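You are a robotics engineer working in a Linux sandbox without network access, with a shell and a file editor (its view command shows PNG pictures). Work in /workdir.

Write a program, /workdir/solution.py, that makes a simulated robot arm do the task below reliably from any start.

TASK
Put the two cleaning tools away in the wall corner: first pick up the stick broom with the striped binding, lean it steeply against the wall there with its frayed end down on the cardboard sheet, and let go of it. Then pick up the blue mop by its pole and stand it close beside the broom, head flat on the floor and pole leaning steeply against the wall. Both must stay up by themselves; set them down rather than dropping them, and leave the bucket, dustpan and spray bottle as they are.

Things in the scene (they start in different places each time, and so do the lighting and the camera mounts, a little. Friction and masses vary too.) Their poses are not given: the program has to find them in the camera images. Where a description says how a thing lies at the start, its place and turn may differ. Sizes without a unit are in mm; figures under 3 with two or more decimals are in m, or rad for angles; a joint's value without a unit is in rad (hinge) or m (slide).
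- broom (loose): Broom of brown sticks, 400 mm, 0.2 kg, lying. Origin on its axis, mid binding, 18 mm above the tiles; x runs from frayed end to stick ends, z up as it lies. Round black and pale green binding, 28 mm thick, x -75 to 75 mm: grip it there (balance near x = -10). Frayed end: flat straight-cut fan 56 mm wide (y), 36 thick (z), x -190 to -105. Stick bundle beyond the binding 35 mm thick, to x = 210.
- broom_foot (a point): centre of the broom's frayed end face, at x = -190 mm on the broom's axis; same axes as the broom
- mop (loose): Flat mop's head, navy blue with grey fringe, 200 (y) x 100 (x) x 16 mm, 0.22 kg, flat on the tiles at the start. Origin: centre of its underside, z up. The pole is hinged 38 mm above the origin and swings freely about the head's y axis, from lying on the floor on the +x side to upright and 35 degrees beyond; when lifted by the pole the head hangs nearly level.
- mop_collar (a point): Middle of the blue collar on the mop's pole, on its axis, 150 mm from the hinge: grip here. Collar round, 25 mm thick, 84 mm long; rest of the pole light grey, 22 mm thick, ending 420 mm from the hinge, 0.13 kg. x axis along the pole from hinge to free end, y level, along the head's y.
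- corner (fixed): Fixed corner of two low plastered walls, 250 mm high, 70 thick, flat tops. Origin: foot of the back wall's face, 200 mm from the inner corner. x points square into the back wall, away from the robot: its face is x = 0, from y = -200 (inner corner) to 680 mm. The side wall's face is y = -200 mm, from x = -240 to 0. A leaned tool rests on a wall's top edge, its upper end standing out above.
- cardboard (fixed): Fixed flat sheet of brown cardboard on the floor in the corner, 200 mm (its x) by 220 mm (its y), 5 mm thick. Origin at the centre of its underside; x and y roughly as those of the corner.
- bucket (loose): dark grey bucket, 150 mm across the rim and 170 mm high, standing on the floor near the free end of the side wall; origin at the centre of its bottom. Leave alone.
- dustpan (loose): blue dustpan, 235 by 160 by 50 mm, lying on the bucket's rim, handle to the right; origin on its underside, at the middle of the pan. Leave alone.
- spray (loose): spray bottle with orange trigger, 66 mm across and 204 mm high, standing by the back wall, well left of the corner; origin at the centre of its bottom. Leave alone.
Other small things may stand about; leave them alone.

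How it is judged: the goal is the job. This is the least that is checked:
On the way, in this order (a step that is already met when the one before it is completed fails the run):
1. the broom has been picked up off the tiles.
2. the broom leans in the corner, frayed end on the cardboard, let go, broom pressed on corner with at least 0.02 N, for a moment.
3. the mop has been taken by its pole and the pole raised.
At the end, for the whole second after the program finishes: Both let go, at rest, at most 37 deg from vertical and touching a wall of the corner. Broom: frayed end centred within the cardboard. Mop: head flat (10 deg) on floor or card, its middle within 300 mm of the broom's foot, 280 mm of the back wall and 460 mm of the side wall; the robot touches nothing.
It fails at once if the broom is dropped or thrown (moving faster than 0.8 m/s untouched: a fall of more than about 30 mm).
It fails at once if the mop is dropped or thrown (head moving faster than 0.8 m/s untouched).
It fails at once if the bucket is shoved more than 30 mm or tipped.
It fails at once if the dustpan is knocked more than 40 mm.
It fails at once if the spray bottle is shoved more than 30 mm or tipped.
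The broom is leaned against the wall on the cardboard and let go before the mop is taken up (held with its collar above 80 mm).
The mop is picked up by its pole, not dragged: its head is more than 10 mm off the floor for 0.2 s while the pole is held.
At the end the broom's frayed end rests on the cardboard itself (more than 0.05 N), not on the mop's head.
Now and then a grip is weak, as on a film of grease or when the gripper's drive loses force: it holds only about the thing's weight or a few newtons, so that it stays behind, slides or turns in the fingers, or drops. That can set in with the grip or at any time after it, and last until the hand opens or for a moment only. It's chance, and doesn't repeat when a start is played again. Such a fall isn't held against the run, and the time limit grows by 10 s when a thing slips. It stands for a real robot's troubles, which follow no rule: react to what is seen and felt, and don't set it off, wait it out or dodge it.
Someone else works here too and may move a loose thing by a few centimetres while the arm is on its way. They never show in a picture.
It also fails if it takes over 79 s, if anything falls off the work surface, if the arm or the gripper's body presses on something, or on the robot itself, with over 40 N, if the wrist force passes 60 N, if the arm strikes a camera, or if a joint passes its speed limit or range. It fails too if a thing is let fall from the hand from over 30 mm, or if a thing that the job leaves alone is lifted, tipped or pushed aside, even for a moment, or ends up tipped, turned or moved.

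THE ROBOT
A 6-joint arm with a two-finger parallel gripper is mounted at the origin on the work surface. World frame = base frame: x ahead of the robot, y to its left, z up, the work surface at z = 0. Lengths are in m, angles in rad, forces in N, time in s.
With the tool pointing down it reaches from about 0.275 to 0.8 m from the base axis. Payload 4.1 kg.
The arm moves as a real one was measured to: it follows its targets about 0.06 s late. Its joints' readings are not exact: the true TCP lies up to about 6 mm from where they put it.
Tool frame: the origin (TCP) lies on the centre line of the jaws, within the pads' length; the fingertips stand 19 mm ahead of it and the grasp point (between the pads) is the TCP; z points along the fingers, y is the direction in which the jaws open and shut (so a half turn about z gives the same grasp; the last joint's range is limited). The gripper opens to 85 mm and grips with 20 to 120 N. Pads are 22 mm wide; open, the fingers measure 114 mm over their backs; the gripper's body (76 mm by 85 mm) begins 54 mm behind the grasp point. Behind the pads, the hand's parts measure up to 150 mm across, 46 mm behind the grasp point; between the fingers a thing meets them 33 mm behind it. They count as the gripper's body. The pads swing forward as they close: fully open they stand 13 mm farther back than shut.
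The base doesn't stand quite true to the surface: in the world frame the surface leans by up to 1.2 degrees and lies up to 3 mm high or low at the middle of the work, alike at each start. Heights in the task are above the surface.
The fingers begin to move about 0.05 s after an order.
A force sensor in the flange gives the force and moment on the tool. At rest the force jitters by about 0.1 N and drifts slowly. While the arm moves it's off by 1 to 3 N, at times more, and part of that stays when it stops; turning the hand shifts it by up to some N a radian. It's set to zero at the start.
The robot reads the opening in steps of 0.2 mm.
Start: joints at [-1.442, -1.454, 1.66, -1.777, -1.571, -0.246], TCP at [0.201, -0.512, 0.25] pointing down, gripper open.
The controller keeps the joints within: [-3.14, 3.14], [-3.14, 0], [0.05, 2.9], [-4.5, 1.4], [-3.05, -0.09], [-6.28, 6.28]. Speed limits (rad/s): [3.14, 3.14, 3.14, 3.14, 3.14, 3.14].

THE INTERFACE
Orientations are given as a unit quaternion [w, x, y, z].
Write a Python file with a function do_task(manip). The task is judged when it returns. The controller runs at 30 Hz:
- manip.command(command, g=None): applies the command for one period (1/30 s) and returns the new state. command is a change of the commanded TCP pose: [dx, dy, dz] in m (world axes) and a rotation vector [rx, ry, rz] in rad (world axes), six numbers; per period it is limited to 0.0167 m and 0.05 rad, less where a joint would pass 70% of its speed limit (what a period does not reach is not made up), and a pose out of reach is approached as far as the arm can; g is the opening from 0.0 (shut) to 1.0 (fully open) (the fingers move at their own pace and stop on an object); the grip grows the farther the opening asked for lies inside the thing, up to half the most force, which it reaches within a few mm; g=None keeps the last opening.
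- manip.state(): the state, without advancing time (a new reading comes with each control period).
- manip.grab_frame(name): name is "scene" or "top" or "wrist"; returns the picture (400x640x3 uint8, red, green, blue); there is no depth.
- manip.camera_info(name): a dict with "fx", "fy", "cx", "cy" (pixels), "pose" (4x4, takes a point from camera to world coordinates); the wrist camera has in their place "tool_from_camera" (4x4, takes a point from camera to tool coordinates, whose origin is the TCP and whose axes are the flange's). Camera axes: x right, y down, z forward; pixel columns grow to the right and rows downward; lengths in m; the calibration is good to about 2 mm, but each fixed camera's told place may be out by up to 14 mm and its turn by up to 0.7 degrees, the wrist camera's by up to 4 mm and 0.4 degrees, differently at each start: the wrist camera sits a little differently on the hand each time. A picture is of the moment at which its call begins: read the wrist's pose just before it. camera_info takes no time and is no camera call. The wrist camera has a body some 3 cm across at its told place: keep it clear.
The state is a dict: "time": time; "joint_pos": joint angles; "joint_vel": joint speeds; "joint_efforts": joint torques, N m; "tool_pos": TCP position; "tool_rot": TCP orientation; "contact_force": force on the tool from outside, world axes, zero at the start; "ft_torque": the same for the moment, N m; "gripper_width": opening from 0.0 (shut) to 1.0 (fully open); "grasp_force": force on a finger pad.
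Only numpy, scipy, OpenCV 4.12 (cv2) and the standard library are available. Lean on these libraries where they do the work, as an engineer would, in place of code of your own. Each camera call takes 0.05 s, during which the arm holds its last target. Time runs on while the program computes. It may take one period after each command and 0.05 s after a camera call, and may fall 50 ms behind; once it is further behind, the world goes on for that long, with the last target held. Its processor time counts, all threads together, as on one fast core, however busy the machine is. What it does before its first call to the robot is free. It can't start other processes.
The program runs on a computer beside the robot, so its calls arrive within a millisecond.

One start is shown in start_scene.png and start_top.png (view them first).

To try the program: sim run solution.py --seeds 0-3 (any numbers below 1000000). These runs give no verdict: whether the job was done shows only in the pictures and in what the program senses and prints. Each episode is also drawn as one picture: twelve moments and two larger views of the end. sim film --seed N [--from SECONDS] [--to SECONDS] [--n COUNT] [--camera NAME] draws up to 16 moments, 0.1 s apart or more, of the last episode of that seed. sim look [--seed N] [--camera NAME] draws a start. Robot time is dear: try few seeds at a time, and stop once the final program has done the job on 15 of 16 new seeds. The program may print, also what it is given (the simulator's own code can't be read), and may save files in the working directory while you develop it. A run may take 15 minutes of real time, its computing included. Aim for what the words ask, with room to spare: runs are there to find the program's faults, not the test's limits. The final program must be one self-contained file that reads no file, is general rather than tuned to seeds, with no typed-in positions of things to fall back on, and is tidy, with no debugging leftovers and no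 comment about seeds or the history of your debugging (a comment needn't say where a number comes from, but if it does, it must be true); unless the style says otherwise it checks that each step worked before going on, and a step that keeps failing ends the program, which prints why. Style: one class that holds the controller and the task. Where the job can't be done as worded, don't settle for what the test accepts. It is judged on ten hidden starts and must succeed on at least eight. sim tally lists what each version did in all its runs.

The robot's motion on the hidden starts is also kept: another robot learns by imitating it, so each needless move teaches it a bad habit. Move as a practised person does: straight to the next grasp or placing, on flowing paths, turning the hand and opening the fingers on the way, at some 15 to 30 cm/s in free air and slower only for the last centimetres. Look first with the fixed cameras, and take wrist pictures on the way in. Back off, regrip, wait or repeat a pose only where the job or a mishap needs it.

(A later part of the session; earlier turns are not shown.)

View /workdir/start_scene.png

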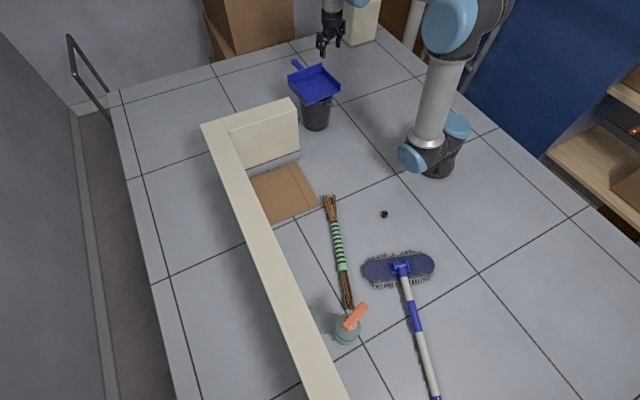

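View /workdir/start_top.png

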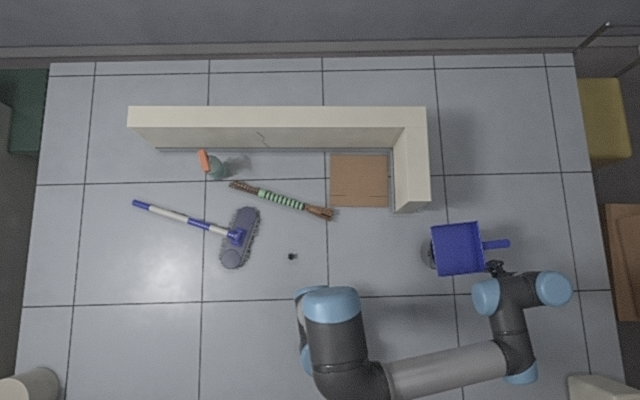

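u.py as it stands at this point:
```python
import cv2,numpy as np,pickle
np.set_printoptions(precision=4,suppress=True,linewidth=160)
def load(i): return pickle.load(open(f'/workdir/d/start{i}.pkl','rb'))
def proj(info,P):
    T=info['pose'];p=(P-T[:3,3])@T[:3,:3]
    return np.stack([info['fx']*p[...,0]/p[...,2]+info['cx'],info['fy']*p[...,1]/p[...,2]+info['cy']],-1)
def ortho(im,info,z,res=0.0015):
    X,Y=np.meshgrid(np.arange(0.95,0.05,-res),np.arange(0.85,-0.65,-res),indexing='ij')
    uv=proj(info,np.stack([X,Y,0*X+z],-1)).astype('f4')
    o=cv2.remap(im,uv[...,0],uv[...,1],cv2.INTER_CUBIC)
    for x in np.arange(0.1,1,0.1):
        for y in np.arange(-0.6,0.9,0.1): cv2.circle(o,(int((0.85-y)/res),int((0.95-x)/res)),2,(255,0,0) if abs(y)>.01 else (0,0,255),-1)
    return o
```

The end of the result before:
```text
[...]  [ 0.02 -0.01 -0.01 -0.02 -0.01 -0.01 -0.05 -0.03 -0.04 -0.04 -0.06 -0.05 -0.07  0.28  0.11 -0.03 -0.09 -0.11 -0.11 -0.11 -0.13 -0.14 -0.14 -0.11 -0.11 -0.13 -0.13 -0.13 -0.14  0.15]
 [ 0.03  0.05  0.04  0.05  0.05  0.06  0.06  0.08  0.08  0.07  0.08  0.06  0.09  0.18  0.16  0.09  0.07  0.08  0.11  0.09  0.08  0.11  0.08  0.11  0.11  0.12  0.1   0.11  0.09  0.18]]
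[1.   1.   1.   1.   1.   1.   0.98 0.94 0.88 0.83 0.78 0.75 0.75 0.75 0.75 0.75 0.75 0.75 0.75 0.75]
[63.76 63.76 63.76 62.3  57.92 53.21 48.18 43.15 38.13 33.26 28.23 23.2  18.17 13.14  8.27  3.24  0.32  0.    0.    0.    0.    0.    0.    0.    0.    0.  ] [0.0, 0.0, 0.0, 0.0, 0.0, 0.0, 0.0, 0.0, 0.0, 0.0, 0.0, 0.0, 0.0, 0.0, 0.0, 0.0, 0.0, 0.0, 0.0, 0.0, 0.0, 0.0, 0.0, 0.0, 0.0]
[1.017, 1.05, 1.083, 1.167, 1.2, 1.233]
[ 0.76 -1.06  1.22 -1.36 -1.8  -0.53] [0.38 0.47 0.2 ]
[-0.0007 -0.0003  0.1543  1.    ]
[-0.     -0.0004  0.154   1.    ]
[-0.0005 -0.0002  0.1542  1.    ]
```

```bash
cd /workdir; cat > solution.py <<'E'
"""Lean a broom and a mop against the wall in the corner.

Both tools are treated as rods. A rod's pose is (x, y, z, heading, rise): where its foot is (the
broom's frayed end, the mop's hinge), the bearing of its axis and the axis' angle above level.
The jaw axis is always kept level, so the hand's pose is (x, y, z, heading, pitch), where pitch 0
points straight down. A grip is (along, depth, tilt): the TCP's place along the rod and above its
axis, and how far the hand leans towards the rod's upper end.
"""
from itertools import product
from types import SimpleNamespace

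import cv2
import numpy as np
from scipy.interpolate import BSpline
from scipy.ndimage import map_coordinates, uniform_filter1d
from scipy.optimize import least_squares
from scipy.spatial.distance import cdist
from scipy.spatial.transform import Rotation

DEG = np.pi / 180
PERIOD = 1 / 30
UP = np.array([0.0, 0.0, 1.0])

SPEED, TURN_SPEED = 0.28, 1.15        # in free air
CREEP, LEAN_SPEED = 0.012, 7 * DEG    # while feeling for the floor and for the wall
JAW_SPAN, JAW_OPEN = 0.085, 0.064
MARGIN = 0.035                        # wanted between the hand or its load and other things
CARRY_HEIGHT, HOVER = 0.045, 0.009
CARRY_RISE, LEAN_RISE = 75 * DEG, 70 * DEG
ATTEMPTS = 4

# The walls as boxes (lowest and highest corner) in the corner's frame.
WALL_HEIGHT = 0.25
WALLS = np.array([[[0.0, -0.27, -1.0], [0.07, 0.68, WALL_HEIGHT]],
                  [[-0.24, -0.27, -1.0], [0.0, -0.20, WALL_HEIGHT]]])
CARD_HALF, CARD_THICKNESS = np.array([0.10, 0.11]), 0.005

# Spheres (x, y, z, radius) that cover fingers, body, wrist and camera, in the tool frame.
HAND = np.array([[0, 0.04, 0, 0.016], [0, -0.04, 0, 0.016],
                 [0, 0.05, -0.046, 0.026], [0, -0.05, -0.046, 0.026],
                 [0, 0, -0.09, 0.046], [0, 0, -0.13, 0.044], [0, 0, -0.17, 0.044],
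                 [0, 0, -0.21, 0.05], [0, 0, -0.26, 0.07], [0.079, -0.01, -0.124, 0.028]])

# mark: the stretch of the rod that is coloured; level: how strongly, in a wrist picture;
# rest: the foot's height over the floor; heel: from the foot to the edge the tool tips about;
# pattern: (colour, from, to, sideways, weight) strips by which the fixed cameras know the tool.
BROOM = SimpleNamespace(
    name="broom", colour="green", level=0.2, mark=(0.117, 0.286), radius=0.014, length=0.40,
    rest=0.018, heel=0.018, lying=0.0, depth=0.008, grips=(0.19, 0.17, 0.15),
    pattern=[("green", 0.125, 0.28, 0, 1.0), ("green", 0.125, 0.28, 0.03, -0.5),
             ("green", 0.125, 0.28, -0.03, -0.5), ("brown", 0.01, 0.10, 0, 0.3),
             ("brown", 0.30, 0.39, 0, 0.3)])
MOP = SimpleNamespace(
    name="mop", colour="blue", level=0.65, mark=(0.108, 0.192), radius=0.0125, length=0.42,
    rest=0.038, heel=0.0, lying=-3.6 * DEG, depth=0.002, grips=(0.15, 0.135),
    pattern=[("blue", 0.115, 0.185, 0, 0.7), ("blue", 0.35, 0.41, 0, 0.5),
             ("blue", 0.0, 0.02, 0, 0.4), ("blue", 0.06, 0.09, 0, -0.6),
             ("blue", 0.21, 0.32, 0, -0.6), ("blue", 0.115, 0.185, 0.03, -0.4),
             ("blue", 0.115, 0.185, -0.03, -0.4)])


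class ToolStower:
    """Finds the things, drives the arm and puts the two tools away."""

    def __init__(self, manip):
        self.manip = manip
        self.state = manip.state()
        self.sent_pos = np.array(self.state["tool_pos"])
        self.sent_rot = self.tool_rotation()
        x_axis = self.sent_rot.apply([1, 0, 0])
        self.hand = np.r_[self.sent_pos, np.arctan2(x_axis[1], x_axis[0]), 0.0]
        self.forces = [np.array(self.state["contact_force"])]
        self.corner = self.card = None    # (x, y, z, yaw); the cardboard's z is that of its top
        self.card_edges = []              # wrist camera rays through the cardboard's outline
        self.camera_shift = {}            # corrections to the fixed cameras' told places
        self.obstacles = {}               # name -> spheres
        self.rods = {}                    # tool name -> pose
        self.grip = None                  # how the tool lies in the hand
        self.grip_bias = None             # what the wrist camera misreads of that
        self.grip_width = None

    # ------------------------------------------------------------------ geometry

    @staticmethod
    def frame(heading, rise):
        """Matrices whose columns are a rod's axis, its level side direction and its normal."""
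        ch, sh, cr, sr = np.cos(heading), np.sin(heading), np.cos(rise), np.sin(rise)
        rows = [ch * cr, -sh, -ch * sr, sh * cr, ch, -sh * sr, sr, 0 * sr, cr]
        return np.stack(rows, -1).reshape(np.shape(heading) + (3, 3))

    def rod_points(self, rods, local):
        """World positions of points given in the frame of one or many poses."""
        axes = self.frame(rods[..., 3], rods[..., 4])
        return rods[..., None, :3] + np.asarray(local) @ np.swapaxes(axes, -1, -2)

    def hand_for(self, rods, grip):
        tcp = self.rod_points(rods, [[grip[0], 0, grip[1]]])[..., 0, :]
        return np.concatenate([tcp, rods[..., 3:] - [0, grip[2]]], -1)

    def held_rod(self):
        rod = self.hand + [0, 0, 0, 0, self.grip[2]]
        rod[:3] = self.rod_points(rod, [[-self.grip[0], 0, -self.grip[1]]])[0]
        return rod

    def to_local(self, origin, points):
        return (points - origin[:3]) @ self.frame(origin[3], 0.0)

    def to_world(self, origin, points):
        return origin[:3] + np.asarray(points) @ self.frame(origin[3], 0.0).T

    @staticmethod
    def nearest_turn(angle, reference, period=2 * np.pi):
        return reference + (angle - reference + period / 2) % period - period / 2

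    # ------------------------------------------------------------------ pictures

    def look(self, name):
        """Take a picture and split it into colour maps that do not depend on the brightness."""
        info = self.manip.camera_info(name)
        if name == "wrist":
            self.state = self.manip.state()
            tool = np.eye(4)
            tool[:3, :3], tool[:3, 3] = self.tool_rotation().as_matrix(), self.state["tool_pos"]
            pose = tool @ info["tool_from_camera"]
        else:
            pose = np.array(info["pose"])
        picture = cv2.GaussianBlur(self.manip.grab_frame(name), (3, 3), 0.7)
        channels = cv2.split(picture)
        red, green, blue = (cv2.log(channel.astype(np.float32) + 8) for channel in channels)
        warm, tint = red - blue, green - (red + blue) / 2
        grey = np.abs(warm[::8, ::8]) < 0.15
        warm -= np.median(warm[::8, ::8][grey])
        tint -= np.median(tint[::8, ::8][grey])
        return SimpleNamespace(
            name=name, origin=pose[:3, 3] + self.camera_shift.get(name, 0), axes=pose[:3, :3],
            focal=np.array([info["fx"], info["fy"]]), centre=np.array([info["cx"], info["cy"]]),
            bright=cv2.max(cv2.max(channels[0], channels[1]), channels[2]), tint=tint,
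            brown=warm, green=tint - np.abs(warm) / 2, blue=-tint - warm / 2)

    @staticmethod
    def project(view, points):
        seen = (points - view.origin) @ view.axes
        return seen[..., :2] / np.maximum(seen[..., 2:], 1e-3) * view.focal + view.centre

    @staticmethod
    def rays(view, pixels):
        flat = (np.atleast_2d(pixels) - view.centre) / view.focal
        rays = np.c_[flat, np.ones(len(flat))] @ view.axes.T
        return rays / np.linalg.norm(rays, axis=1, keepdims=True)

    def on_plane(self, view, pixels, height):
        rays = self.rays(view, pixels)
        return view.origin + rays * ((height - view.origin[2]) / rays[:, 2])[:, None]

    @staticmethod
    def sample(image, pixels):
        return map_coordinates(image, [pixels[..., 1], pixels[..., 0]], order=1)

    @staticmethod
    def blobs(mask, least, close=1):
        """Pixel lists of a mask's parts, largest first, after closing its gaps."""
        kernel = np.ones((close, close), np.uint8)
        mask = cv2.morphologyEx(mask.astype(np.uint8), cv2.MORPH_CLOSE, kernel)
        _, labels, stats, _ = cv2.connectedComponentsWithStats(mask)
        found = []
        for label in 1 + np.argsort(-stats[1:, 4]):
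            x, y, width, height, area = stats[label]
            if area < least:
                break
            found.append(np.argwhere(labels[y:y + height, x:x + width] == label)[:, ::-1] + [x, y])
        return found

    @staticmethod
    def card_mask(view, level):
        """The broad brown parts of a picture, which leaves out the broom's sticks."""
        return cv2.morphologyEx((view.brown > level).astype(np.uint8), cv2.MORPH_OPEN,
                                cv2.getStructuringElement(cv2.MORPH_ELLIPSE, (19, 19)))

    def card_outline(self, view, guess):
        """Rays (origin, direction) through the places where the cardboard borders on tiles."""
        inner = self.to_world(guess, [[x, y, 0] for x, y in product((-0.06, 0, 0.06), repeat=2)])
        level = self.sample(view.brown, self.project(view, inner)).max()
        mask = self.card_mask(view, np.clip(level / 2, 0.17, 0.3))
        contours, _ = cv2.findContours(mask, cv2.RETR_EXTERNAL, cv2.CHAIN_APPROX_NONE)
        pixels = np.vstack([np.zeros((0, 2), int)] + [contour[::4, 0] for contour in contours])
        hidden = np.pad(((view.bright < 45) | (view.blue > 0.2))[1:-1, 1:-1], 1, constant_values=1)
        hidden = cv2.dilate(hidden.astype(np.uint8), np.ones((9, 9), np.uint8))
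        pixels = pixels[hidden[pixels[:, 1], pixels[:, 0]] == 0]
        local = self.to_local(guess, self.on_plane(view, pixels, guess[2]))
        rays = self.rays(view, pixels)[np.all(np.abs(local[:, :2]) < CARD_HALF + 0.045, axis=1)]
        return np.c_[np.broadcast_to(view.origin, rays.shape), rays]

    def fit_card(self, outline, guess, spread):
        """The cardboard's pose that best explains the outline; spread is the guess's doubt."""
        def misfit(card, scale):
            reach = (card[2] - outline[:, 2]) / outline[:, 5]
            local = self.to_local(card, outline[:, :3] + outline[:, 3:] * reach[:, None])
            edge = (np.abs(local[:, :2]) - CARD_HALF).max(axis=1)
            return np.r_[np.arctan(edge / scale) * scale / 0.004, (card - guess) / spread]

        card = guess
        for scale in (0.02, 0.003):
            card = least_squares(misfit, card, args=(scale,), method="lm", max_nfev=40).x
        return card

    def find_card(self, view):
        for blob in self.blobs(self.card_mask(view, 0.2), 1000):
            points = self.on_plane(view, blob, CARD_THICKNESS)[:, :2].astype(np.float32)
            centre, size, angle = cv2.minAreaRect(points)
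            if np.abs(np.sort(size) - 2 * CARD_HALF).max() < 0.06 and np.hypot(*centre) < 0.9:
                card = np.r_[centre, CARD_THICKNESS, self.nearest_turn(angle * DEG, 0, np.pi / 2)]
                return self.fit_card(self.card_outline(view, card), card, [0.05, 0.05, 1e-4, 0.1])
        raise RuntimeError("the cardboard is not to be seen")

    def find_corner(self, view):
        """Find the outer edges of the wall tops, searching outwards from the cardboard."""
        plaster = np.clip(view.brown + view.tint / 2, -0.02, 0.12)

        def contrast(yaw, edge, outward):
            origin = np.r_[self.card[:2], WALL_HEIGHT, yaw]
            inside, outside = (self.sample(plaster, self.project(view, self.to_world(origin, side)))
                               for side in (edge[:, :, None] - outward, edge[:, :, None] + outward))
            return (inside - outside).mean(axis=(1, 2))

        offsets, band = np.arange(0.15, 0.29, 0.002), np.array([0.002, 0.005, 0.009])[:, None]
        back = np.array([[[x, y, 0] for y in np.linspace(-0.15, 0.65, 30)] for x in offsets])
        side = np.array([[[x, -y, 0] for x in np.linspace(-0.05, 0.15, 15)] for y in offsets])
        yaws = self.card[3] + np.arange(-7, 7, 0.4) * DEG
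        scores = np.array([contrast(yaw, back, band * [1, 0, 0]) for yaw in yaws])
        best_yaw, best_back = np.unravel_index(scores.argmax(), scores.shape)
        side_scores = contrast(yaws[best_yaw], side, band * [0, -1, 0])
        if min(scores.max(), side_scores.max()) < 0.015:
            raise RuntimeError("the walls are not to be seen")
        outer = np.array([offsets[best_back], -offsets[side_scores.argmax()], 0])
        origin = np.r_[self.card[:2], 0, yaws[best_yaw]]
        return np.r_[self.to_world(origin, outer - [WALLS[0, 1, 0], WALLS[0, 0, 1], 0]), origin[3]]

    def find_spray(self, view):
        """Cover the spray bottle with spheres, going by its orange trigger."""
        for blob in self.blobs((view.brown > 0.3) & (view.tint < 0) & (view.bright > 100), 40):
            trigger = self.on_plane(view, blob, 0.2)
            x, y, _ = self.to_local(self.corner, trigger.mean(axis=0))
            if len(blob) < 500 and -0.2 < x < 0 and 0.25 < y < 0.75:
                body = [[*trigger.mean(axis=0)[:2], z, 0.042] for z in (0.03, 0.07, 0.11, 0.15)]
                trigger = trigger[::len(blob) // 15] - 0.012 * UP
                self.obstacles["spray"] = np.r_[body, np.c_[trigger, np.full(len(trigger), 0.016)]]
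                return

    def find_clutter(self, view):
        """Cover the dustpan, the bucket below it and any small dark things with spheres."""
        for blob in self.blobs(view.blue > 0.12, 900):
            pan = self.on_plane(view, blob[np.all(blob % 7 == 0, axis=1)], 0.2)
            x, y, _ = self.to_local(self.corner, pan.mean(axis=0))
            if np.hypot(x + 0.35, y + 0.25) < 0.35:
                bucket = [[*pan.mean(axis=0)[:2], z, 0.1] for z in (0.03, 0.11)]
                self.obstacles["dustpan"] = np.r_[bucket, np.c_[pan, np.full(len(pan), 0.025)]]
                break
        dark = (view.bright < 0.5 * np.median(view.bright)).astype(np.uint8)
        dark = cv2.morphologyEx(dark, cv2.MORPH_OPEN, np.ones((3, 3), np.uint8))
        small = np.array([np.r_[self.on_plane(view, blob.mean(axis=0), 0.008)[0], 0.02]
                          for blob in self.blobs(dark, 12) if len(blob) < 200]).reshape(-1, 4)
        tools = np.vstack([self.obstacles[name] for name in self.rods])
        self.obstacles["small"] = small[cdist(small[:, :3], tools[:, :3]).min(axis=1) > 0.06]

    def find_tool(self, tool, views, lying):
        """The best match of a tool's colour pattern in the fixed cameras' views, or None."""
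        rises = [tool.lying] if lying else tool.lying + np.arange(0, 90, 6) * DEG
        turns = np.array(list(product(np.arange(-120, 240, 2 if lying else 4) * DEG, rises)))
        middle = np.mean(tool.mark) * self.frame(*turns.T)[:, :, 0]
        strips = np.array([[[s, side, 0] for s in np.linspace(start, end, 6)]
                           for _, start, end, side, _ in tool.pattern])
        best, best_score = None, 0.75
        for view in views:
            mask = getattr(view, tool.colour) > 0.3 * tool.level
            for blob in self.blobs(mask, 25, close=5):
                ray = self.rays(view, blob.mean(axis=0))[0]
                reach = (self.corner[2] + tool.rest + middle[:, 2:] - view.origin[2]) / ray[2]
                rods = np.c_[view.origin + ray * reach - middle, turns]
                if len(blob) > 1200 or np.hypot(*rods[0, :2]) > 1.1:
                    continue
                points = self.rod_points(rods, strips.reshape(-1, 3)).reshape(-1, *strips.shape)
                scores = np.array([self.pattern_score(tool, other, points) for other in views])
                scores = 0.7 * scores.max(axis=0) + 0.3 * scores.mean(axis=0)
                if scores.max() > best_score:
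                    best, best_score = rods[scores.argmax()], scores.max()
        if best is not None and tool is BROOM and best[4] < 10 * DEG:
            best = max((best, self.end_for_end(best)), key=lambda rod: self.end_cue(rod, views))
        return best

    def pattern_score(self, tool, view, points):
        pixels = self.project(view, points)
        full = {"green": 0.12, "blue": 0.35, "brown": 0.25}
        return sum(weight * np.clip(self.sample(getattr(view, colour), pixels[:, strip])
                                    / full[colour], 0, 1).mean(axis=1)
                   for strip, (colour, *_, weight) in enumerate(tool.pattern))

    def end_for_end(self, rod):
        foot = self.rod_points(rod, [[sum(BROOM.mark), 0, 0]])[0]
        return np.r_[foot, self.nearest_turn(rod[3] + np.pi, 60 * DEG), -rod[4]]

    def end_cue(self, rod, views):
        """High when the binding's unstriped end is uppermost and the broad fan at the foot."""
        cap = self.rod_points(rod, [[s, 0, 0.01] for s in np.linspace(0.262, 0.28, 7)])
        fan = self.rod_points(rod, [[s, side, 0] for s in (0.015, 0.03, 0.045)
                                    for side in (-0.018, 0.018)])
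        return sum(np.log(self.sample(view.bright, self.project(view, cap)).mean() + 1)
                   + np.minimum(self.sample(view.brown, self.project(view, fan)), 0.3).mean()
                   for view in views)

    def sight(self, tool, guess, spread):
        """Measure a tool's pose from its coloured stretch in a wrist picture, or return None."""
        view = self.look("wrist")
        ends = self.rod_points(guess, [[s, 0, 0] for s in tool.mark])
        middle = ends.mean(axis=0) - view.origin
        upward = np.diff(self.project(view, ends), axis=0)[0]
        mask = getattr(view, tool.colour) > 0.55 * tool.level
        blobs = self.blobs(mask, 250, close=25 if tool is BROOM else 3)
        misses = [np.linalg.norm(np.cross(self.rays(view, blob.mean(axis=0))[0], middle))
                  for blob in blobs]
        for index in np.argsort(misses)[:2]:
            rod = self.fit_mark(tool, view, blobs[index], upward, guess, spread)
            if rod is not None and misses[index] < 0.11:
                return rod
        return None

    def fit_mark(self, tool, view, blob, upward, guess, spread):
        """Fit a cylinder of the known size to a blob's sides and ends."""
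        centre = blob.mean(axis=0)
        along = np.linalg.eigh(np.cov(blob.T))[1][:, 1]
        along *= np.sign(along @ upward)
        across = np.array([along[1], -along[0]])
        length, width = (blob - centre) @ along, (blob - centre) @ across
        sides, signs = [], []
        for station in length.min() + np.ptp(length) * np.linspace(0.15, 0.75, 16):
            row = width[np.abs(length - station) < 1]
            for edge, sign in ((row.min() - 0.5, -1), (row.max() + 0.5, 1)):
                pixel = centre + station * along + edge * across
                if self.sample(view.bright, (pixel + 5 * sign * across)[None])[0] > 50:
                    sides.append(pixel)
                    signs.append(sign)
        spine = length[np.abs(width) < 3]
        if min(signs.count(-1), signs.count(1)) < 3 or len(spine) == 0:
            return None
        tips = centre + np.outer([spine.min() - 0.5, spine.max() + 0.5], along)
        beyond = tips + np.outer([-5, 5], along)
        whole = self.sample(view.bright, beyond) > 0
        side_rays, tip_rays = self.rays(view, np.array(sides)), self.rays(view, tips)

        def misfit(unknowns):
            rod, blur = unknowns[:5], unknowns[5]
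            axis = self.frame(rod[3], rod[4])[:, 0]
            eye = view.origin - rod[:3]
            facing = eye - (eye @ axis) * axis
            distance = np.linalg.norm(facing)
            facing /= distance
            down, sideways = -side_rays @ facing, side_rays @ np.cross(facing, axis)
            aside = distance * sideways / np.hypot(down, sideways)
            side_error = (aside * signs - tool.radius) * down / distance * view.focal[0] - blur
            slope = tip_rays @ axis / -(tip_rays @ facing)
            tip_error = eye @ axis + (distance - tool.radius) * slope - tool.mark
            return np.r_[np.arcsinh(side_error) / 2, tip_error * whole / 0.0007, blur,
                         (rod - guess) / spread]

        fit = least_squares(misfit, np.r_[guess, 0], method="lm", x_scale="jac", max_nfev=120)
        return fit.x[:5] if whole.any() and fit.cost < 14 else None

    def survey(self):
        """Find everything with the top camera."""
        view = self.look("top")
        self.card = self.find_card(view)
        self.corner = self.find_corner(view)
        for tool in (BROOM, MOP):
            rod = self.find_tool(tool, [view], lying=True)
            if rod is None:
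                raise RuntimeError(f"the {tool.name} is not to be seen")
            self.note(tool, rod)
        self.find_spray(view)
        self.find_clutter(view)

    def register(self):
        """Correct all that the top camera told by where the wrist camera sees the cardboard."""
        self.card_edges.append(self.card_outline(self.look("wrist"), self.card))
        card = self.fit_card(np.vstack(self.card_edges), self.card, [0.02, 0.02, 0.003, 0.02])
        shift = (card - self.card)[:3]
        self.card = card
        self.camera_shift["top"] = self.camera_shift.get("top", 0) + shift
        for item in (self.corner, *self.rods.values(), *self.obstacles.values()):
            item[..., :3] += shift

    def fixed_views(self):
        """Pictures from both fixed cameras, brought into line by the cardboard."""
        scene = self.look("scene")
        if "scene" not in self.camera_shift:
            card = self.fit_card(self.card_outline(scene, self.card), self.card,
                                 [0.02, 0.02, 1e-4, 0.02])
            self.camera_shift["scene"] = (self.card - card)[:3]
            scene.origin += self.camera_shift["scene"]
        return [self.look("top"), scene]

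    def note(self, tool, rod):
        self.rods[tool.name] = rod.copy()
        self.obstacles[tool.name] = self.tool_spheres(tool, rod)

    # ------------------------------------------------------------------ planning

    def spheres(self, poses, shape):
        centres = self.rod_points(poses, shape[:, :3])
        return np.concatenate([centres, 0 * centres[..., :1] + shape[:, 3:]], -1)

    def hand_spheres(self, hands):
        return self.spheres(hands, HAND * [1, -1, -1, 1])

    def tool_spheres(self, tool, rods):
        shape = np.array([[s, 0, 0, 0.02] for s in np.linspace(0.015, tool.length - 0.01, 11)])
        if tool is BROOM:
            shape[:3, 3] = 0.028
            return self.spheres(rods, shape)
        head = np.array([[x, y, -0.02, 0.028] for x in (-0.028, 0.028)
                         for y in (-0.085, -0.03, 0.03, 0.085)])
        level = rods * [1, 1, 1, 1, 0]
        return np.concatenate([self.spheres(rods, shape), self.spheres(level, head)], -2)

    def crowding(self, spheres, tool):
        """How far moving spheres cut into the margin round the walls and the other things."""
        flat = spheres.reshape(-1, 4)
        others = np.vstack([item for name, item in self.obstacles.items() if name != tool.name])
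        to_things = (cdist(flat[:, :3], others[:, :3]) - others[:, 3]).min(axis=1)
        local = self.to_local(self.corner, flat[:, :3])[:, None]
        outside = np.maximum(WALLS[:, 0] - local, local - WALLS[:, 1])
        to_walls = np.linalg.norm(np.maximum(outside, 0), axis=2) + np.minimum(outside.max(2), 0)
        to_base = np.hypot(flat[:, 0], flat[:, 1]) - 0.13
        # The tools end up against the wall, so it gets less margin than things that can topple.
        gaps = np.min([to_things, to_walls.min(axis=1) + 0.015, to_base], axis=0) - flat[:, 3]
        worst = gaps.reshape(-1, spheres.shape[-2]).min(axis=1)
        return np.mean((np.maximum(MARGIN - worst, 0) / MARGIN) ** 2)

    def stand_pose(self, tool):
        """Where a tool's foot goes so that it meets the wall's top edge at the wanted lean."""
        card_y = self.to_local(self.corner, self.card[:3])[1]
        if tool is BROOM:
            y, z = card_y + 0.02, CARD_THICKNESS + tool.heel * np.cos(CARRY_RISE)
        else:
            y, z = card_y + CARD_HALF[1] + 0.115, tool.rest
        x = -(WALL_HEIGHT - z) / np.tan(LEAN_RISE) - tool.radius / np.sin(LEAN_RISE)
        return np.r_[self.to_world(self.corner, [x, y, z]), self.corner[3], CARRY_RISE]

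    def choose_grip(self, tool, rod):
        """A grip that leaves the hand room both where the tool is and where it goes."""
        normal = self.frame(rod[3], rod[4])[:, 2]
        poses = np.array([rod, rod + np.r_[0.06 * normal, 0, 0], self.stand_pose(tool)])

        def cost(grip):
            unusual = 2 * abs(grip[0] - tool.grips[0]) + 0.2 * (25 * DEG - grip[2])
            return self.crowding(self.hand_spheres(self.hand_for(poses, grip)), tool) + unusual

        tilts = np.array([25, 18, 11, 4]) * DEG
        return np.array(min(product(tool.grips, [tool.depth], tilts), key=cost))

    @staticmethod
    def travelled(points):
        return np.r_[0, np.cumsum(np.linalg.norm(np.diff(points, axis=0), axis=1))]

    def plan_reach(self, tool, goal, normal, away):
        """A short, clear curve for the hand that leaves along away and arrives against normal."""
        start, options = self.hand, []
        leave, above = start[:3] + away, goal[:3] + 0.17 * normal
        span = np.linalg.norm(above - leave)
        inward = -self.frame(self.corner[3], 0.0)[:, 0]
        knots = np.r_[0, 0, 0, np.linspace(0, 1, 5), 1, 1, 1]
        for lift, swerve in product((0, 0.06, 0.12, 0.2), (0, 0.07, -0.07)):
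            detour = lift * UP + swerve * inward
            control = [start[:3], leave, leave + 0.25 * (above - leave) + detour,
                       leave + 0.7 * (above - leave) + 0.6 * detour + 0.08 * span * normal,
                       above, goal[:3] + 0.07 * normal, goal[:3]]
            points = BSpline(knots, np.array(control), 3)(np.linspace(0, 1, 61))
            arc = self.travelled(points)
            turned = np.interp(arc, [0.6 * np.linalg.norm(away), max(arc[-1] - 0.15, arc[30])], [0, 1])
            path = np.c_[points, start[3:] + np.outer(turned, goal[3:] - start[3:])]
            too_close = np.maximum(0.3 - np.hypot(*points[:, :2].T), 0).mean()
            crowding = self.crowding(self.hand_spheres(path[::2]), tool)
            options.append((arc[-1] + 20 * crowding + 20 * too_close, path))
        return min(options, key=lambda option: option[0])[1]

    def sweep(self, start, goal, lift, swerve, lag):
        """A rod's way from start to goal: it rears up first, then travels and turns."""
        def phase(begin, end):
            share = np.clip((np.linspace(0, 1, 61) - begin) / (end - begin), 0, 1)
            return share * share * (3 - 2 * share)

        travel = phase(0.1 + lag, 0.92)
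        rods = start + (goal - start) * np.c_[travel, travel, travel,
                                              phase(0.15 + lag, 0.85), phase(-0.15, 0.7)]
        rods[:, 4] = np.interp(rods[:, 4], sorted(rods[[0, -1], 4]), sorted([start[4], goal[4]]))
        rods[:, 2] += (max(goal[2], start[2]) + lift - rods[:, 2]) * phase(0, 0.3) * phase(1, 0.78)
        inward = -self.frame(self.corner[3], 0.0)[:, 0]
        rods[:, :3] += np.outer(swerve * np.sin(np.pi * travel), inward)
        return rods

    def carry_cost(self, tool, rods):
        hands = self.hand_for(rods, self.grip)
        both = np.concatenate([self.hand_spheres(hands[::2]), self.tool_spheres(tool, rods[::2])], 1)
        return self.travelled(hands[:, :3])[-1] + 20 * self.crowding(both, tool)

    def plan_carry(self, tool):
        start, goal = self.held_rod(), self.stand_pose(tool) + [0, 0, HOVER, 0, 0]
        lifts = CARRY_HEIGHT - HOVER + np.array([0, 0.04])
        return min((self.sweep(start, goal, *shape)
                    for shape in product(lifts, (0, 0.05, 0.1, 0.15), (0, 0.15))),
                   key=lambda rods: self.carry_cost(tool, rods))

    def plan_lay_down(self, tool):
        """The shortest clear way to lay the held tool flat, near where its foot is."""
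        start, goals = self.held_rod(), []
        for x, y, turn in product((0, -0.06, -0.12, 0.06), (0, 0.08, -0.08), range(-30, 121, 15)):
            foot = start[:3] + self.frame(self.corner[3], 0.0) @ [x, y, 0]
            goal = np.r_[foot[:2], self.corner[2] + tool.rest + 0.006,
                         start[3] + turn * DEG, tool.lying]
            hand = self.hand_spheres(self.hand_for(goal, [tool.grips[0], 0, 25 * DEG]))
            crowding = self.crowding(np.r_[hand, self.tool_spheres(tool, goal)], tool)
            goals.append((3 * crowding + 3 * np.hypot(x, y) + abs(turn) / 400, goal))
        goals.sort(key=lambda option: option[0])
        return min((self.sweep(goal, start, 0, 0, 0)[::-1] for _, goal in goals[:8]),
                   key=lambda rods: self.carry_cost(tool, rods) + 3 * self.travelled(rods[:, :2])[-1])

    def pace(self, path, hands, speed=SPEED):
        """Resample a path to one pose a period: even speed, soft ends, slow for the last bit."""
        arc = self.travelled(hands[:, :3])
        speeds = np.minimum(speed, 0.06 + 1.8 * (arc[-1] - arc[1:]))
        turns = np.diff(self.travelled(hands[:, 3:])) / (TURN_SPEED * speed / SPEED)
        times = np.r_[0, np.cumsum(((np.diff(arc) / speeds) ** 4 + turns ** 4) ** 0.25 + 1e-6)]
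        ticks = np.arange(-6, times[-1] / PERIOD + 7) * PERIOD
        poses = np.stack([np.interp(ticks, times, column) for column in path.T], -1)
        for _ in range(2):
            poses = uniform_filter1d(poses, 7, axis=0, mode="nearest")
        return poses

    # ------------------------------------------------------------------ control

    def tool_rotation(self):
        return Rotation.from_quat(self.state["tool_rot"], scalar_first=True)

    def width(self):
        return self.state["gripper_width"] * JAW_SPAN

    def step(self, hand, opening=None):
        """Command a hand pose for one period, keeping within what one period allows."""
        rotation = Rotation.from_matrix(self.frame(hand[3], hand[4]) * [1, -1, -1])
        move, turn = hand[:3] - self.sent_pos, (rotation * self.sent_rot.inv()).as_rotvec()
        scale = 1 / max(1, np.linalg.norm(move) / 0.016, np.linalg.norm(turn) / 0.048)
        self.state = self.manip.command(np.r_[move, turn] * scale,
                                        None if opening is None else opening / JAW_SPAN)
        self.sent_pos = self.sent_pos + move * scale
        self.sent_rot = Rotation.from_rotvec(turn * scale) * self.sent_rot
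        self.hand = np.array(hand)
        self.forces = self.forces[-7:] + [np.array(self.state["contact_force"])]

    def resync(self):
        """At rest, make up for whatever the controller's limits have cut from the commands."""
        position, rotation = np.array(self.state["tool_pos"]), self.tool_rotation()
        if (np.linalg.norm(position - self.sent_pos) > 0.004
                or (rotation * self.sent_rot.inv()).magnitude() > 0.02):
            self.sent_pos, self.sent_rot = position, rotation

    def move(self, goal, speed=SPEED):
        line = np.linspace(self.hand, goal, 30)
        for hand in self.pace(line, line, speed):
            self.step(hand)

    def usual_force(self):
        """The force reading of the last moments; it drifts, so contacts count from this."""
        return np.median(self.forces, axis=0)

    def way_back(self, distance):
        """A move that draws the fingers back off whatever is between them."""
        return distance * self.frame(self.hand[3], max(self.hand[4], -10 * DEG))[:, 2]

    def let_go(self):
        for _ in range(20):
            self.step(self.hand, JAW_OPEN)
            if self.width() > JAW_OPEN - 0.015:
                break
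        self.grip = None

    # ------------------------------------------------------------------ picking up

    def card_in_view(self, hands):
        """For each hand pose, how much of the cardboard's rim the wrist camera would see."""
        info = self.manip.camera_info("wrist")
        mount = np.array(info["tool_from_camera"])
        rim = self.to_world(self.card, [[x, y, 0] for x in np.linspace(-1, 1, 5) * CARD_HALF[0]
                                        for y in np.linspace(-1, 1, 5) * CARD_HALF[1]])
        axes = self.frame(hands[:, 3], hands[:, 4]) * [1, -1, -1]
        origins = hands[:, :3] + axes @ mount[:3, 3]
        seen = (rim - origins[:, None]) @ axes @ mount[:3, :3]
        slope = seen[..., :2] / np.maximum(seen[..., 2:], 1e-3)
        above_fingers = (np.abs(slope[..., 0]) < 1.05) & (np.abs(slope[..., 1] + 0.22) < 0.42)
        return above_fingers.sum(axis=1) * (self.to_local(self.corner, origins)[:, 1] > -0.18)

    def reach(self, tool, undisturbed):
        """Bring the open hand round a tool, steering by wrist pictures on the way in."""
        rod = self.rods[tool.name]
        grip = self.choose_grip(tool, rod)
        normal = self.frame(rod[3], rod[4])[:, 2]
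        path = self.plan_reach(tool, self.hand_for(rod, grip), normal, self.way_back(0.08))
        path = self.pace(path, path)
        arc = self.travelled(path[:, :3])
        spread = [0.05, 0.05, 0.01, 0.5, 0.02] if undisturbed else [0.05, 0.05, 0.05, 0.5, 0.3]
        card_look = None if self.card_edges else np.argmax(
            uniform_filter1d(self.card_in_view(path).astype(float), 9))
        looks, sighted = [0.19, 0.115, 0.055], False
        index, rate, shift, drift = 0.0, 1.0, np.zeros(5), np.zeros(5)
        while True:
            to_go = arc[-1] - arc[int(index)]
            if card_look is not None and index >= card_look:
                self.register()
                card_look = None
            elif looks and to_go < looks[0]:
                looks.pop(0)
                seen = self.sight(tool, self.rods[tool.name], spread)
                if seen is not None:
                    moved = np.linalg.norm(self.hand_for(seen, grip)[:3]
                                           - self.hand_for(self.rods[tool.name], grip)[:3])
                    if moved > 0.015:
                        grip = self.choose_grip(tool, seen)
                    self.note(tool, seen)
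                    sighted = len(looks) < 2
                if not looks and not sighted:
                    return False
            error = self.hand_for(self.rods[tool.name], grip) - path[-1] - shift
            off = max(np.linalg.norm(error[:3]), 0.05 * np.linalg.norm(error[3:]))
            if index == len(path) - 1 and off < 0.001:
                self.grip = grip
                return True
            drift += 0.5 * (np.clip(0.2 * error, -0.004 * np.r_[1, 1, 1, 4, 4],
                                    0.004 * np.r_[1, 1, 1, 4, 4]) - drift)
            shift += drift
            rate += 0.4 * (float(to_go > 0.07 or off < 0.01) - rate)
            index = min(index + rate, len(path) - 1)
            self.step(np.array([np.interp(index, np.arange(len(path)), column)
                                for column in path.T]) + shift, JAW_OPEN)
            if to_go < 0.06 and self.forces[-1][2] - self.usual_force()[2] > 10:
                return False

    def grasp(self, tool):
        """Close on the tool; true if it is between the pads as planned."""
        usual = self.usual_force()
        for _ in range(30):
            before = self.width()
            pressing = self.forces[-1][2] - usual[2] > 8
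            self.step(self.hand + [0, 0, 0.0007 * pressing, 0, 0], 0.0)
            if self.width() < JAW_OPEN - 0.01 and before - self.width() < 0.0003:
                break
        self.resync()
        self.grip_width = self.width()
        if abs(self.grip_width - 2 * tool.radius) > 0.005:
            return False
        self.grip_bias = np.zeros(3)
        seen = self.seen_grip(tool)
        if seen is None:
            return False
        # Pitch and height were measured better on the way in; only a shift along the rod is news.
        if abs(seen[0] - self.grip[0]) > 0.01:
            self.grip[0] = seen[0]
        self.grip_bias = seen - self.grip
        return abs(self.grip[0] - tool.grips[0]) < 0.05

    def seen_grip(self, tool):
        """How the tool lies in the hand according to the wrist camera, or None."""
        rod = self.sight(tool, self.held_rod(), [0.06, 0.06, 0.06, 0.3, 0.3])
        if rod is None:
            return None
        axes = self.frame(rod[3], rod[4])
        along, _, depth = (self.state["tool_pos"] - rod[:3]) @ axes
        axis = self.tool_rotation().inv().apply(axes[:, 0])
        return np.array([along, depth, np.arctan2(-axis[2], axis[0])]) - self.grip_bias

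    # ------------------------------------------------------------------ carrying and setting down

    def holding(self):
        return self.width() > 0.012

    def carry(self, tool):
        """Raise the tool and bring its foot just over its place; false if it slips on the way."""
        rods = self.plan_carry(tool)
        rods = self.pace(rods, self.hand_for(rods, self.grip))
        taken, target = self.grip.copy(), self.grip.copy()
        checks = set((np.array([0.22, 0.45, 0.68]) * len(rods)).astype(int))
        for index, rod in enumerate(rods):
            self.grip += 0.15 * (target - self.grip)
            self.step(self.hand_for(rod, self.grip))
            if not self.holding():
                return False
            if index in checks or abs(self.width() - self.grip_width) > 0.002:
                self.grip_width = self.width()
                seen = self.seen_grip(tool)
                if seen is None or np.any(np.abs(seen - taken) > [0.018, 0.012, 9 * DEG]):
                    self.grip = self.grip if seen is None else seen
                    return False
                if np.any(np.abs(seen - target) > [0.005, 0.005, 3 * DEG]):
                    target = seen
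        return True

    def set_down(self, tool):
        """Lower the tool until its foot is felt to stand."""
        seen = self.seen_grip(tool)
        if seen is None or seen[0] > tool.grips[0] + 0.035:
            return False
        if np.any(np.abs(seen - self.grip) > [0.005, 0.005, 3 * DEG]):
            self.grip = seen
            self.move(self.hand_for(self.stand_pose(tool) + [0, 0, HOVER, 0, 0], seen), SPEED / 2)
        usual, lowest = self.usual_force(), self.hand[2] - HOVER - 0.012
        while self.hand[2] > lowest and self.holding():
            self.step(self.hand - [0, 0, CREEP * PERIOD, 0, 0])
            if self.forces[-1][2] - usual[2] > 1.5:
                self.step(np.r_[self.hand[:2], self.state["tool_pos"][2], self.hand[3:]])
                return True
        return False

    def lean(self, tool):
        """Tip the standing tool about its foot until it is felt to meet the wall."""
        rod = self.held_rod()
        heel = self.rod_points(rod, [[0, 0, -tool.heel]])[0]
        wall_normal = -self.frame(self.corner[3], 0.0)[:, 0]
        usual = self.usual_force()
        while rod[4] > LEAN_RISE - 5 * DEG and self.holding():
            force = self.forces[-1] - usual
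            if force @ wall_normal > 2.0 and force[2] < force @ wall_normal:
                break
            heel[2] += 0.0002 * (force[2] > 3)
            rod[4] -= LEAN_SPEED * PERIOD
            rod[:3] = heel + tool.heel * self.frame(rod[3], rod[4])[:, 2]
            self.step(self.hand_for(rod, self.grip))
        self.note(tool, rod)

    def lay_down(self, tool):
        """Put a tool that has slipped in the fingers back on the floor."""
        rods = self.plan_lay_down(tool)
        usual, give = self.usual_force(), 0.0
        for rod in self.pace(rods, self.hand_for(rods, self.grip), 0.7 * SPEED):
            if not self.holding():
                break
            give = max(give + np.clip(0.0002 * (self.forces[-1][2] - usual[2] - 8), -0.001, 0.004), 0)
            self.step(self.hand_for(rod, self.grip) + [0, 0, give, 0, 0])

    # ------------------------------------------------------------------ the task

    def stands(self, tool, rod):
        """Whether a pose is that of a tool leaning where it should."""
        place = self.stand_pose(tool)
        return rod[4] > 56 * DEG and np.linalg.norm(rod[:2] - place[:2]) < 0.07

    def put_away(self, tool, undisturbed):
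        """One try at a tool; returns what went wrong, or None."""
        if not self.reach(tool, undisturbed):
            return "was not where it was expected"
        if not self.grasp(tool):
            return "was not gripped"
        if not (self.carry(tool) and self.set_down(tool)):
            if self.holding():
                self.lay_down(tool)
            return "slipped"
        self.lean(tool)
        return None

    def run(self):
        self.survey()
        for tool in (BROOM, MOP):
            trouble = self.put_away(tool, True)
            print(tool.name, trouble)
            self.let_go()
        self.move(self.hand + np.r_[self.way_back(0.08), 0, 0])


def do_task(manip):
    try:
        ToolStower(manip).run()
    except RuntimeError as reason:
        print(f"Giving up: {reason}.")
E
cat > off.py <<'E'
from u import *
import time, solution as S
from scipy.spatial.transform import Rotation as Rot
class Fake:
    def __init__(s,d): s.d=d
    def state(s): return s.d['state']
    def camera_info(s,n): return s.d[n+'_info']
    def grab_frame(s,n): return s.d[n]
if __name__=='__main__':
  np.set_printoptions(precision=3,floatmode='fixed',sign=' ')
  for i in range(24):
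    r=S.ToolStower(Fake(load(i)));t=time.process_time();r.survey();t=time.process_time()-t
    b,m=r.rods['broom'],r.rods['mop']
    v=[r.look('top')];cue=r.end_cue(b,v)-r.end_cue(r.end_for_end(b),v)
    print(i,f'{t:.2f}',r.corner[[0,1,3]],r.to_local(r.corner,r.card[:3])[:2],b[[0,1,3]],m[[0,1,3]],f'{cue:.2f}',{k:len(v) for k,v in r.obstacles.items() if k not in r.rods},r.to_local(r.corner,r.obstacles['spray'][0,:3])[:2],r.choose_grip(S.BROOM,b),r.choose_grip(S.MOP,m)[::2])
E
python3 off.py
```

```text
0 0.14 [ 0.634 -0.314 -0.130] [-0.112 -0.054] [ 0.457 -0.171  1.431] [ 0.351  0.318  1.361] 0.25 {'spray': 20, 'dustpan': 65, 'small': 13} [-0.091  0.460] [ 0.190  0.008  0.314] [ 0.150  0.436]
1 0.10 [ 0.646 -0.139 -0.016] [-0.110 -0.064] [ 0.386 -0.131  1.152] [ 0.409  0.367  1.536] 0.47 {'spray': 20, 'dustpan': 53, 'small': 14} [-0.091  0.452] [ 0.190  0.008  0.436] [ 0.150  0.436]
2 0.08 [ 0.657 -0.275 -0.010] [-0.114 -0.062] [ 0.391 -0.241  1.187] [ 0.434  0.360  1.047] 0.40 {'spray': 20, 'dustpan': 62, 'small': 10} [-0.099  0.448] [ 0.190  0.008  0.436] [ 0.150  0.436]
3 0.08 [ 0.703 -0.059 -0.016] [-0.112 -0.072] [ 0.435 -0.145  1.292] [ 0.348  0.287  0.942] 0.28 {'spray': 21, 'dustpan': 65, 'small': 14} [-0.098  0.448] [ 0.190  0.008  0.436] [ 0.150  0.436]
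4 0.09 [ 0.710 -0.158 -0.115] [-0.114 -0.062] [ 0.414 -0.128  0.908] [ 0.408  0.220  0.908] 0.47 {'spray': 20, 'dustpan': 59, 'small': 15} [-0.085  0.458] [ 0.190  0.008  0.436] [ 0.150  0.436]
5 0.08 [ 0.725 -0.148 -0.004] [-0.110 -0.056] [ 0.409 -0.223  1.082] [ 0.335  0.268  1.501] 0.32 {'spray': 20, 'dustpan': 59, 'small': 18} [-0.098  0.467] [ 0.190  0.008  0.436] [ 0.150  0.436]
6 0.09 [ 0.716 -0.256  0.006] [-0.112 -0.066] [ 0.492 -0.205  1.466] [ 0.450  0.316  1.152] 0.65 {'spray': 20, 'dustpan': 61, 'small': 4} [-0.087  0.441] [ 0.190  0.008  0.436] [ 0.150  0.436]
7 0.08 [ 0.687 -0.103 -0.075] [-0.112 -0.060] [ 0.388 -0.183  1.047] [ 0.422  0.206  1.396] 0.33 {'spray': 21, 'dustpan': 66, 'small': 20} [-0.085  0.457] [ 0.190  0.008  0.436] [ 0.150  0.436]
8 0.09 [ 0.673 -0.251  0.004] [-0.112 -0.060] [ 0.364 -0.356  1.187] [ 0.415  0.337  1.117] 0.45 {'spray': 20, 'dustpan': 61, 'small': 11} [-0.091  0.460] [ 0.190  0.008  0.436] [ 0.150  0.436]
9 0.08 [ 0.752 -0.205  0.013] [-0.114 -0.058] [ 0.522 -0.151  1.501] [ 0.433  0.267  1.152] 0.53 {'spray': 20, 'dustpan': 61, 'small': 17} [-0.100  0.460] [ 0.190  0.008  0.436] [ 0.150  0.436]
10 0.08 [ 0.654 -0.298 -0.102] [-0.112 -0.072] [ 0.415 -0.227  1.501] [ 0.390  0.262  1.431] 0.47 {'spray': 20, 'dustpan': 60, 'small': 10} [-0.100  0.452] [ 0.190  0.008  0.436] [ 0.150  0.436]
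11 0.13 [ 0.709 -0.082 -0.035] [-0.116 -0.070] [ 0.414 -0.172  1.257] [ 0.436  0.335  1.676] 0.44 {'spray': 20, 'dustpan': 59, 'small': 13} [-0.093  0.451] [ 0.190  0.008  0.436] [ 0.150  0.436]
12 0.09 [ 0.717 -0.133 -0.025] [-0.110 -0.062] [ 0.375 -0.200  1.117] [ 0.446  0.274  1.431] 0.36 {'spray': 20, 'dustpan': 55, 'small': 21} [-0.100  0.445] [ 0.190  0.008  0.436] [ 0.150  0.436]
13 0.09 [ 0.736 -0.150 -0.083] [-0.114 -0.054] [ 0.447 -0.103  1.012] [ 0.428  0.258  0.803] 0.39 {'spray': 21, 'dustpan': 62, 'small': 12} [-0.097  0.452] [ 0.190  0.008  0.436] [ 0.150  0.436]
14 0.08 [ 0.664 -0.081  0.048] [-0.114 -0.060] [ 0.400 -0.143  1.361] [ 0.311  0.321  1.187] 0.34 {'spray': 20, 'dustpan': 62, 'small': 31} [-0.094  0.458] [ 0.190  0.008  0.436] [ 0.150  0.436]
15 0.09 [ 0.696 -0.133 -0.055] [-0.116 -0.058] [ 0.418 -0.110  1.361] [ 0.331  0.290  1.082] 0.38 {'spray': 20, 'dustpan': 65, 'small': 13} [-0.094  0.447] [ 0.190  0.008  0.436] [ 0.150  0.436]
16 0.08 [ 0.684 -0.237  0.035] [-0.108 -0.072] [ 0.429 -0.077  1.431] [ 0.332  0.372  0.733] 0.39 {'spray': 20, 'dustpan': 61, 'small': 15} [-0.101  0.454] [ 0.190  0.008  0.192] [ 0.150  0.436]
17 0.09 [ 0.673 -0.287 -0.057] [-0.116 -0.068] [ 0.395 -0.142  1.396] [ 0.304  0.368  0.942] 0.38 {'spray': 20, 'dustpan': 65, 'small': 15} [-0.092  0.457] [ 0.190  0.008  0.436] [ 0.150  0.436]
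18 0.12 [ 0.626 -0.241 -0.108] [-0.110 -0.062] [ 0.434 -0.112  1.326] [ 0.355  0.285  1.047] 0.59 {'spray': 20, 'dustpan': 57, 'small': 9} [-0.088  0.448] [ 0.170  0.008  0.314] [ 0.150  0.436]
19 0.12 [ 0.702 -0.023 -0.109] [-0.112 -0.066] [ 0.427 -0.129  1.222] [ 0.367  0.286  1.710] 0.37 {'spray': 20, 'dustpan': 60, 'small': 19} [-0.095  0.444] [ 0.190  0.008  0.436] [ 0.150  0.436]
20 0.12 [ 0.679 -0.258  0.001] [-0.114 -0.056] [ 0.517 -0.066  1.710] [ 0.314  0.272  1.222] 0.43 {'spray': 20, 'dustpan': 60, 'small': 11} [-0.091  0.454] [ 0.150  0.008  0.314] [ 0.150  0.436]
21 0.09 [ 0.743 -0.121 -0.111] [-0.114 -0.052] [ 0.445 -0.108  0.942] [ 0.462  0.305  1.117] 0.43 {'spray': 20, 'dustpan': 64, 'small': 13} [-0.099  0.461] [ 0.190  0.008  0.436] [ 0.150  0.436]
22 0.09 [ 0.662 -0.278 -0.068] [-0.110 -0.060] [ 0.501 -0.132  1.501] [ 0.347  0.307  1.396] 0.17 {'spray': 19, 'dustpan': 65, 'small': 17} [-0.090  0.457] [ 0.170  0.008  0.314] [ 0.150  0.436]
23 0.12 [ 0.703 -0.216 -0.124] [-0.108 -0.058] [ 0.611 -0.088  1.676] [ 0.366  0.257  1.536] 0.36 {'spray': 20, 'dustpan': 66, 'small': 25} [-0.090  0.465] [ 0.190  0.008  0.314] [ 0.150  0.436]
```

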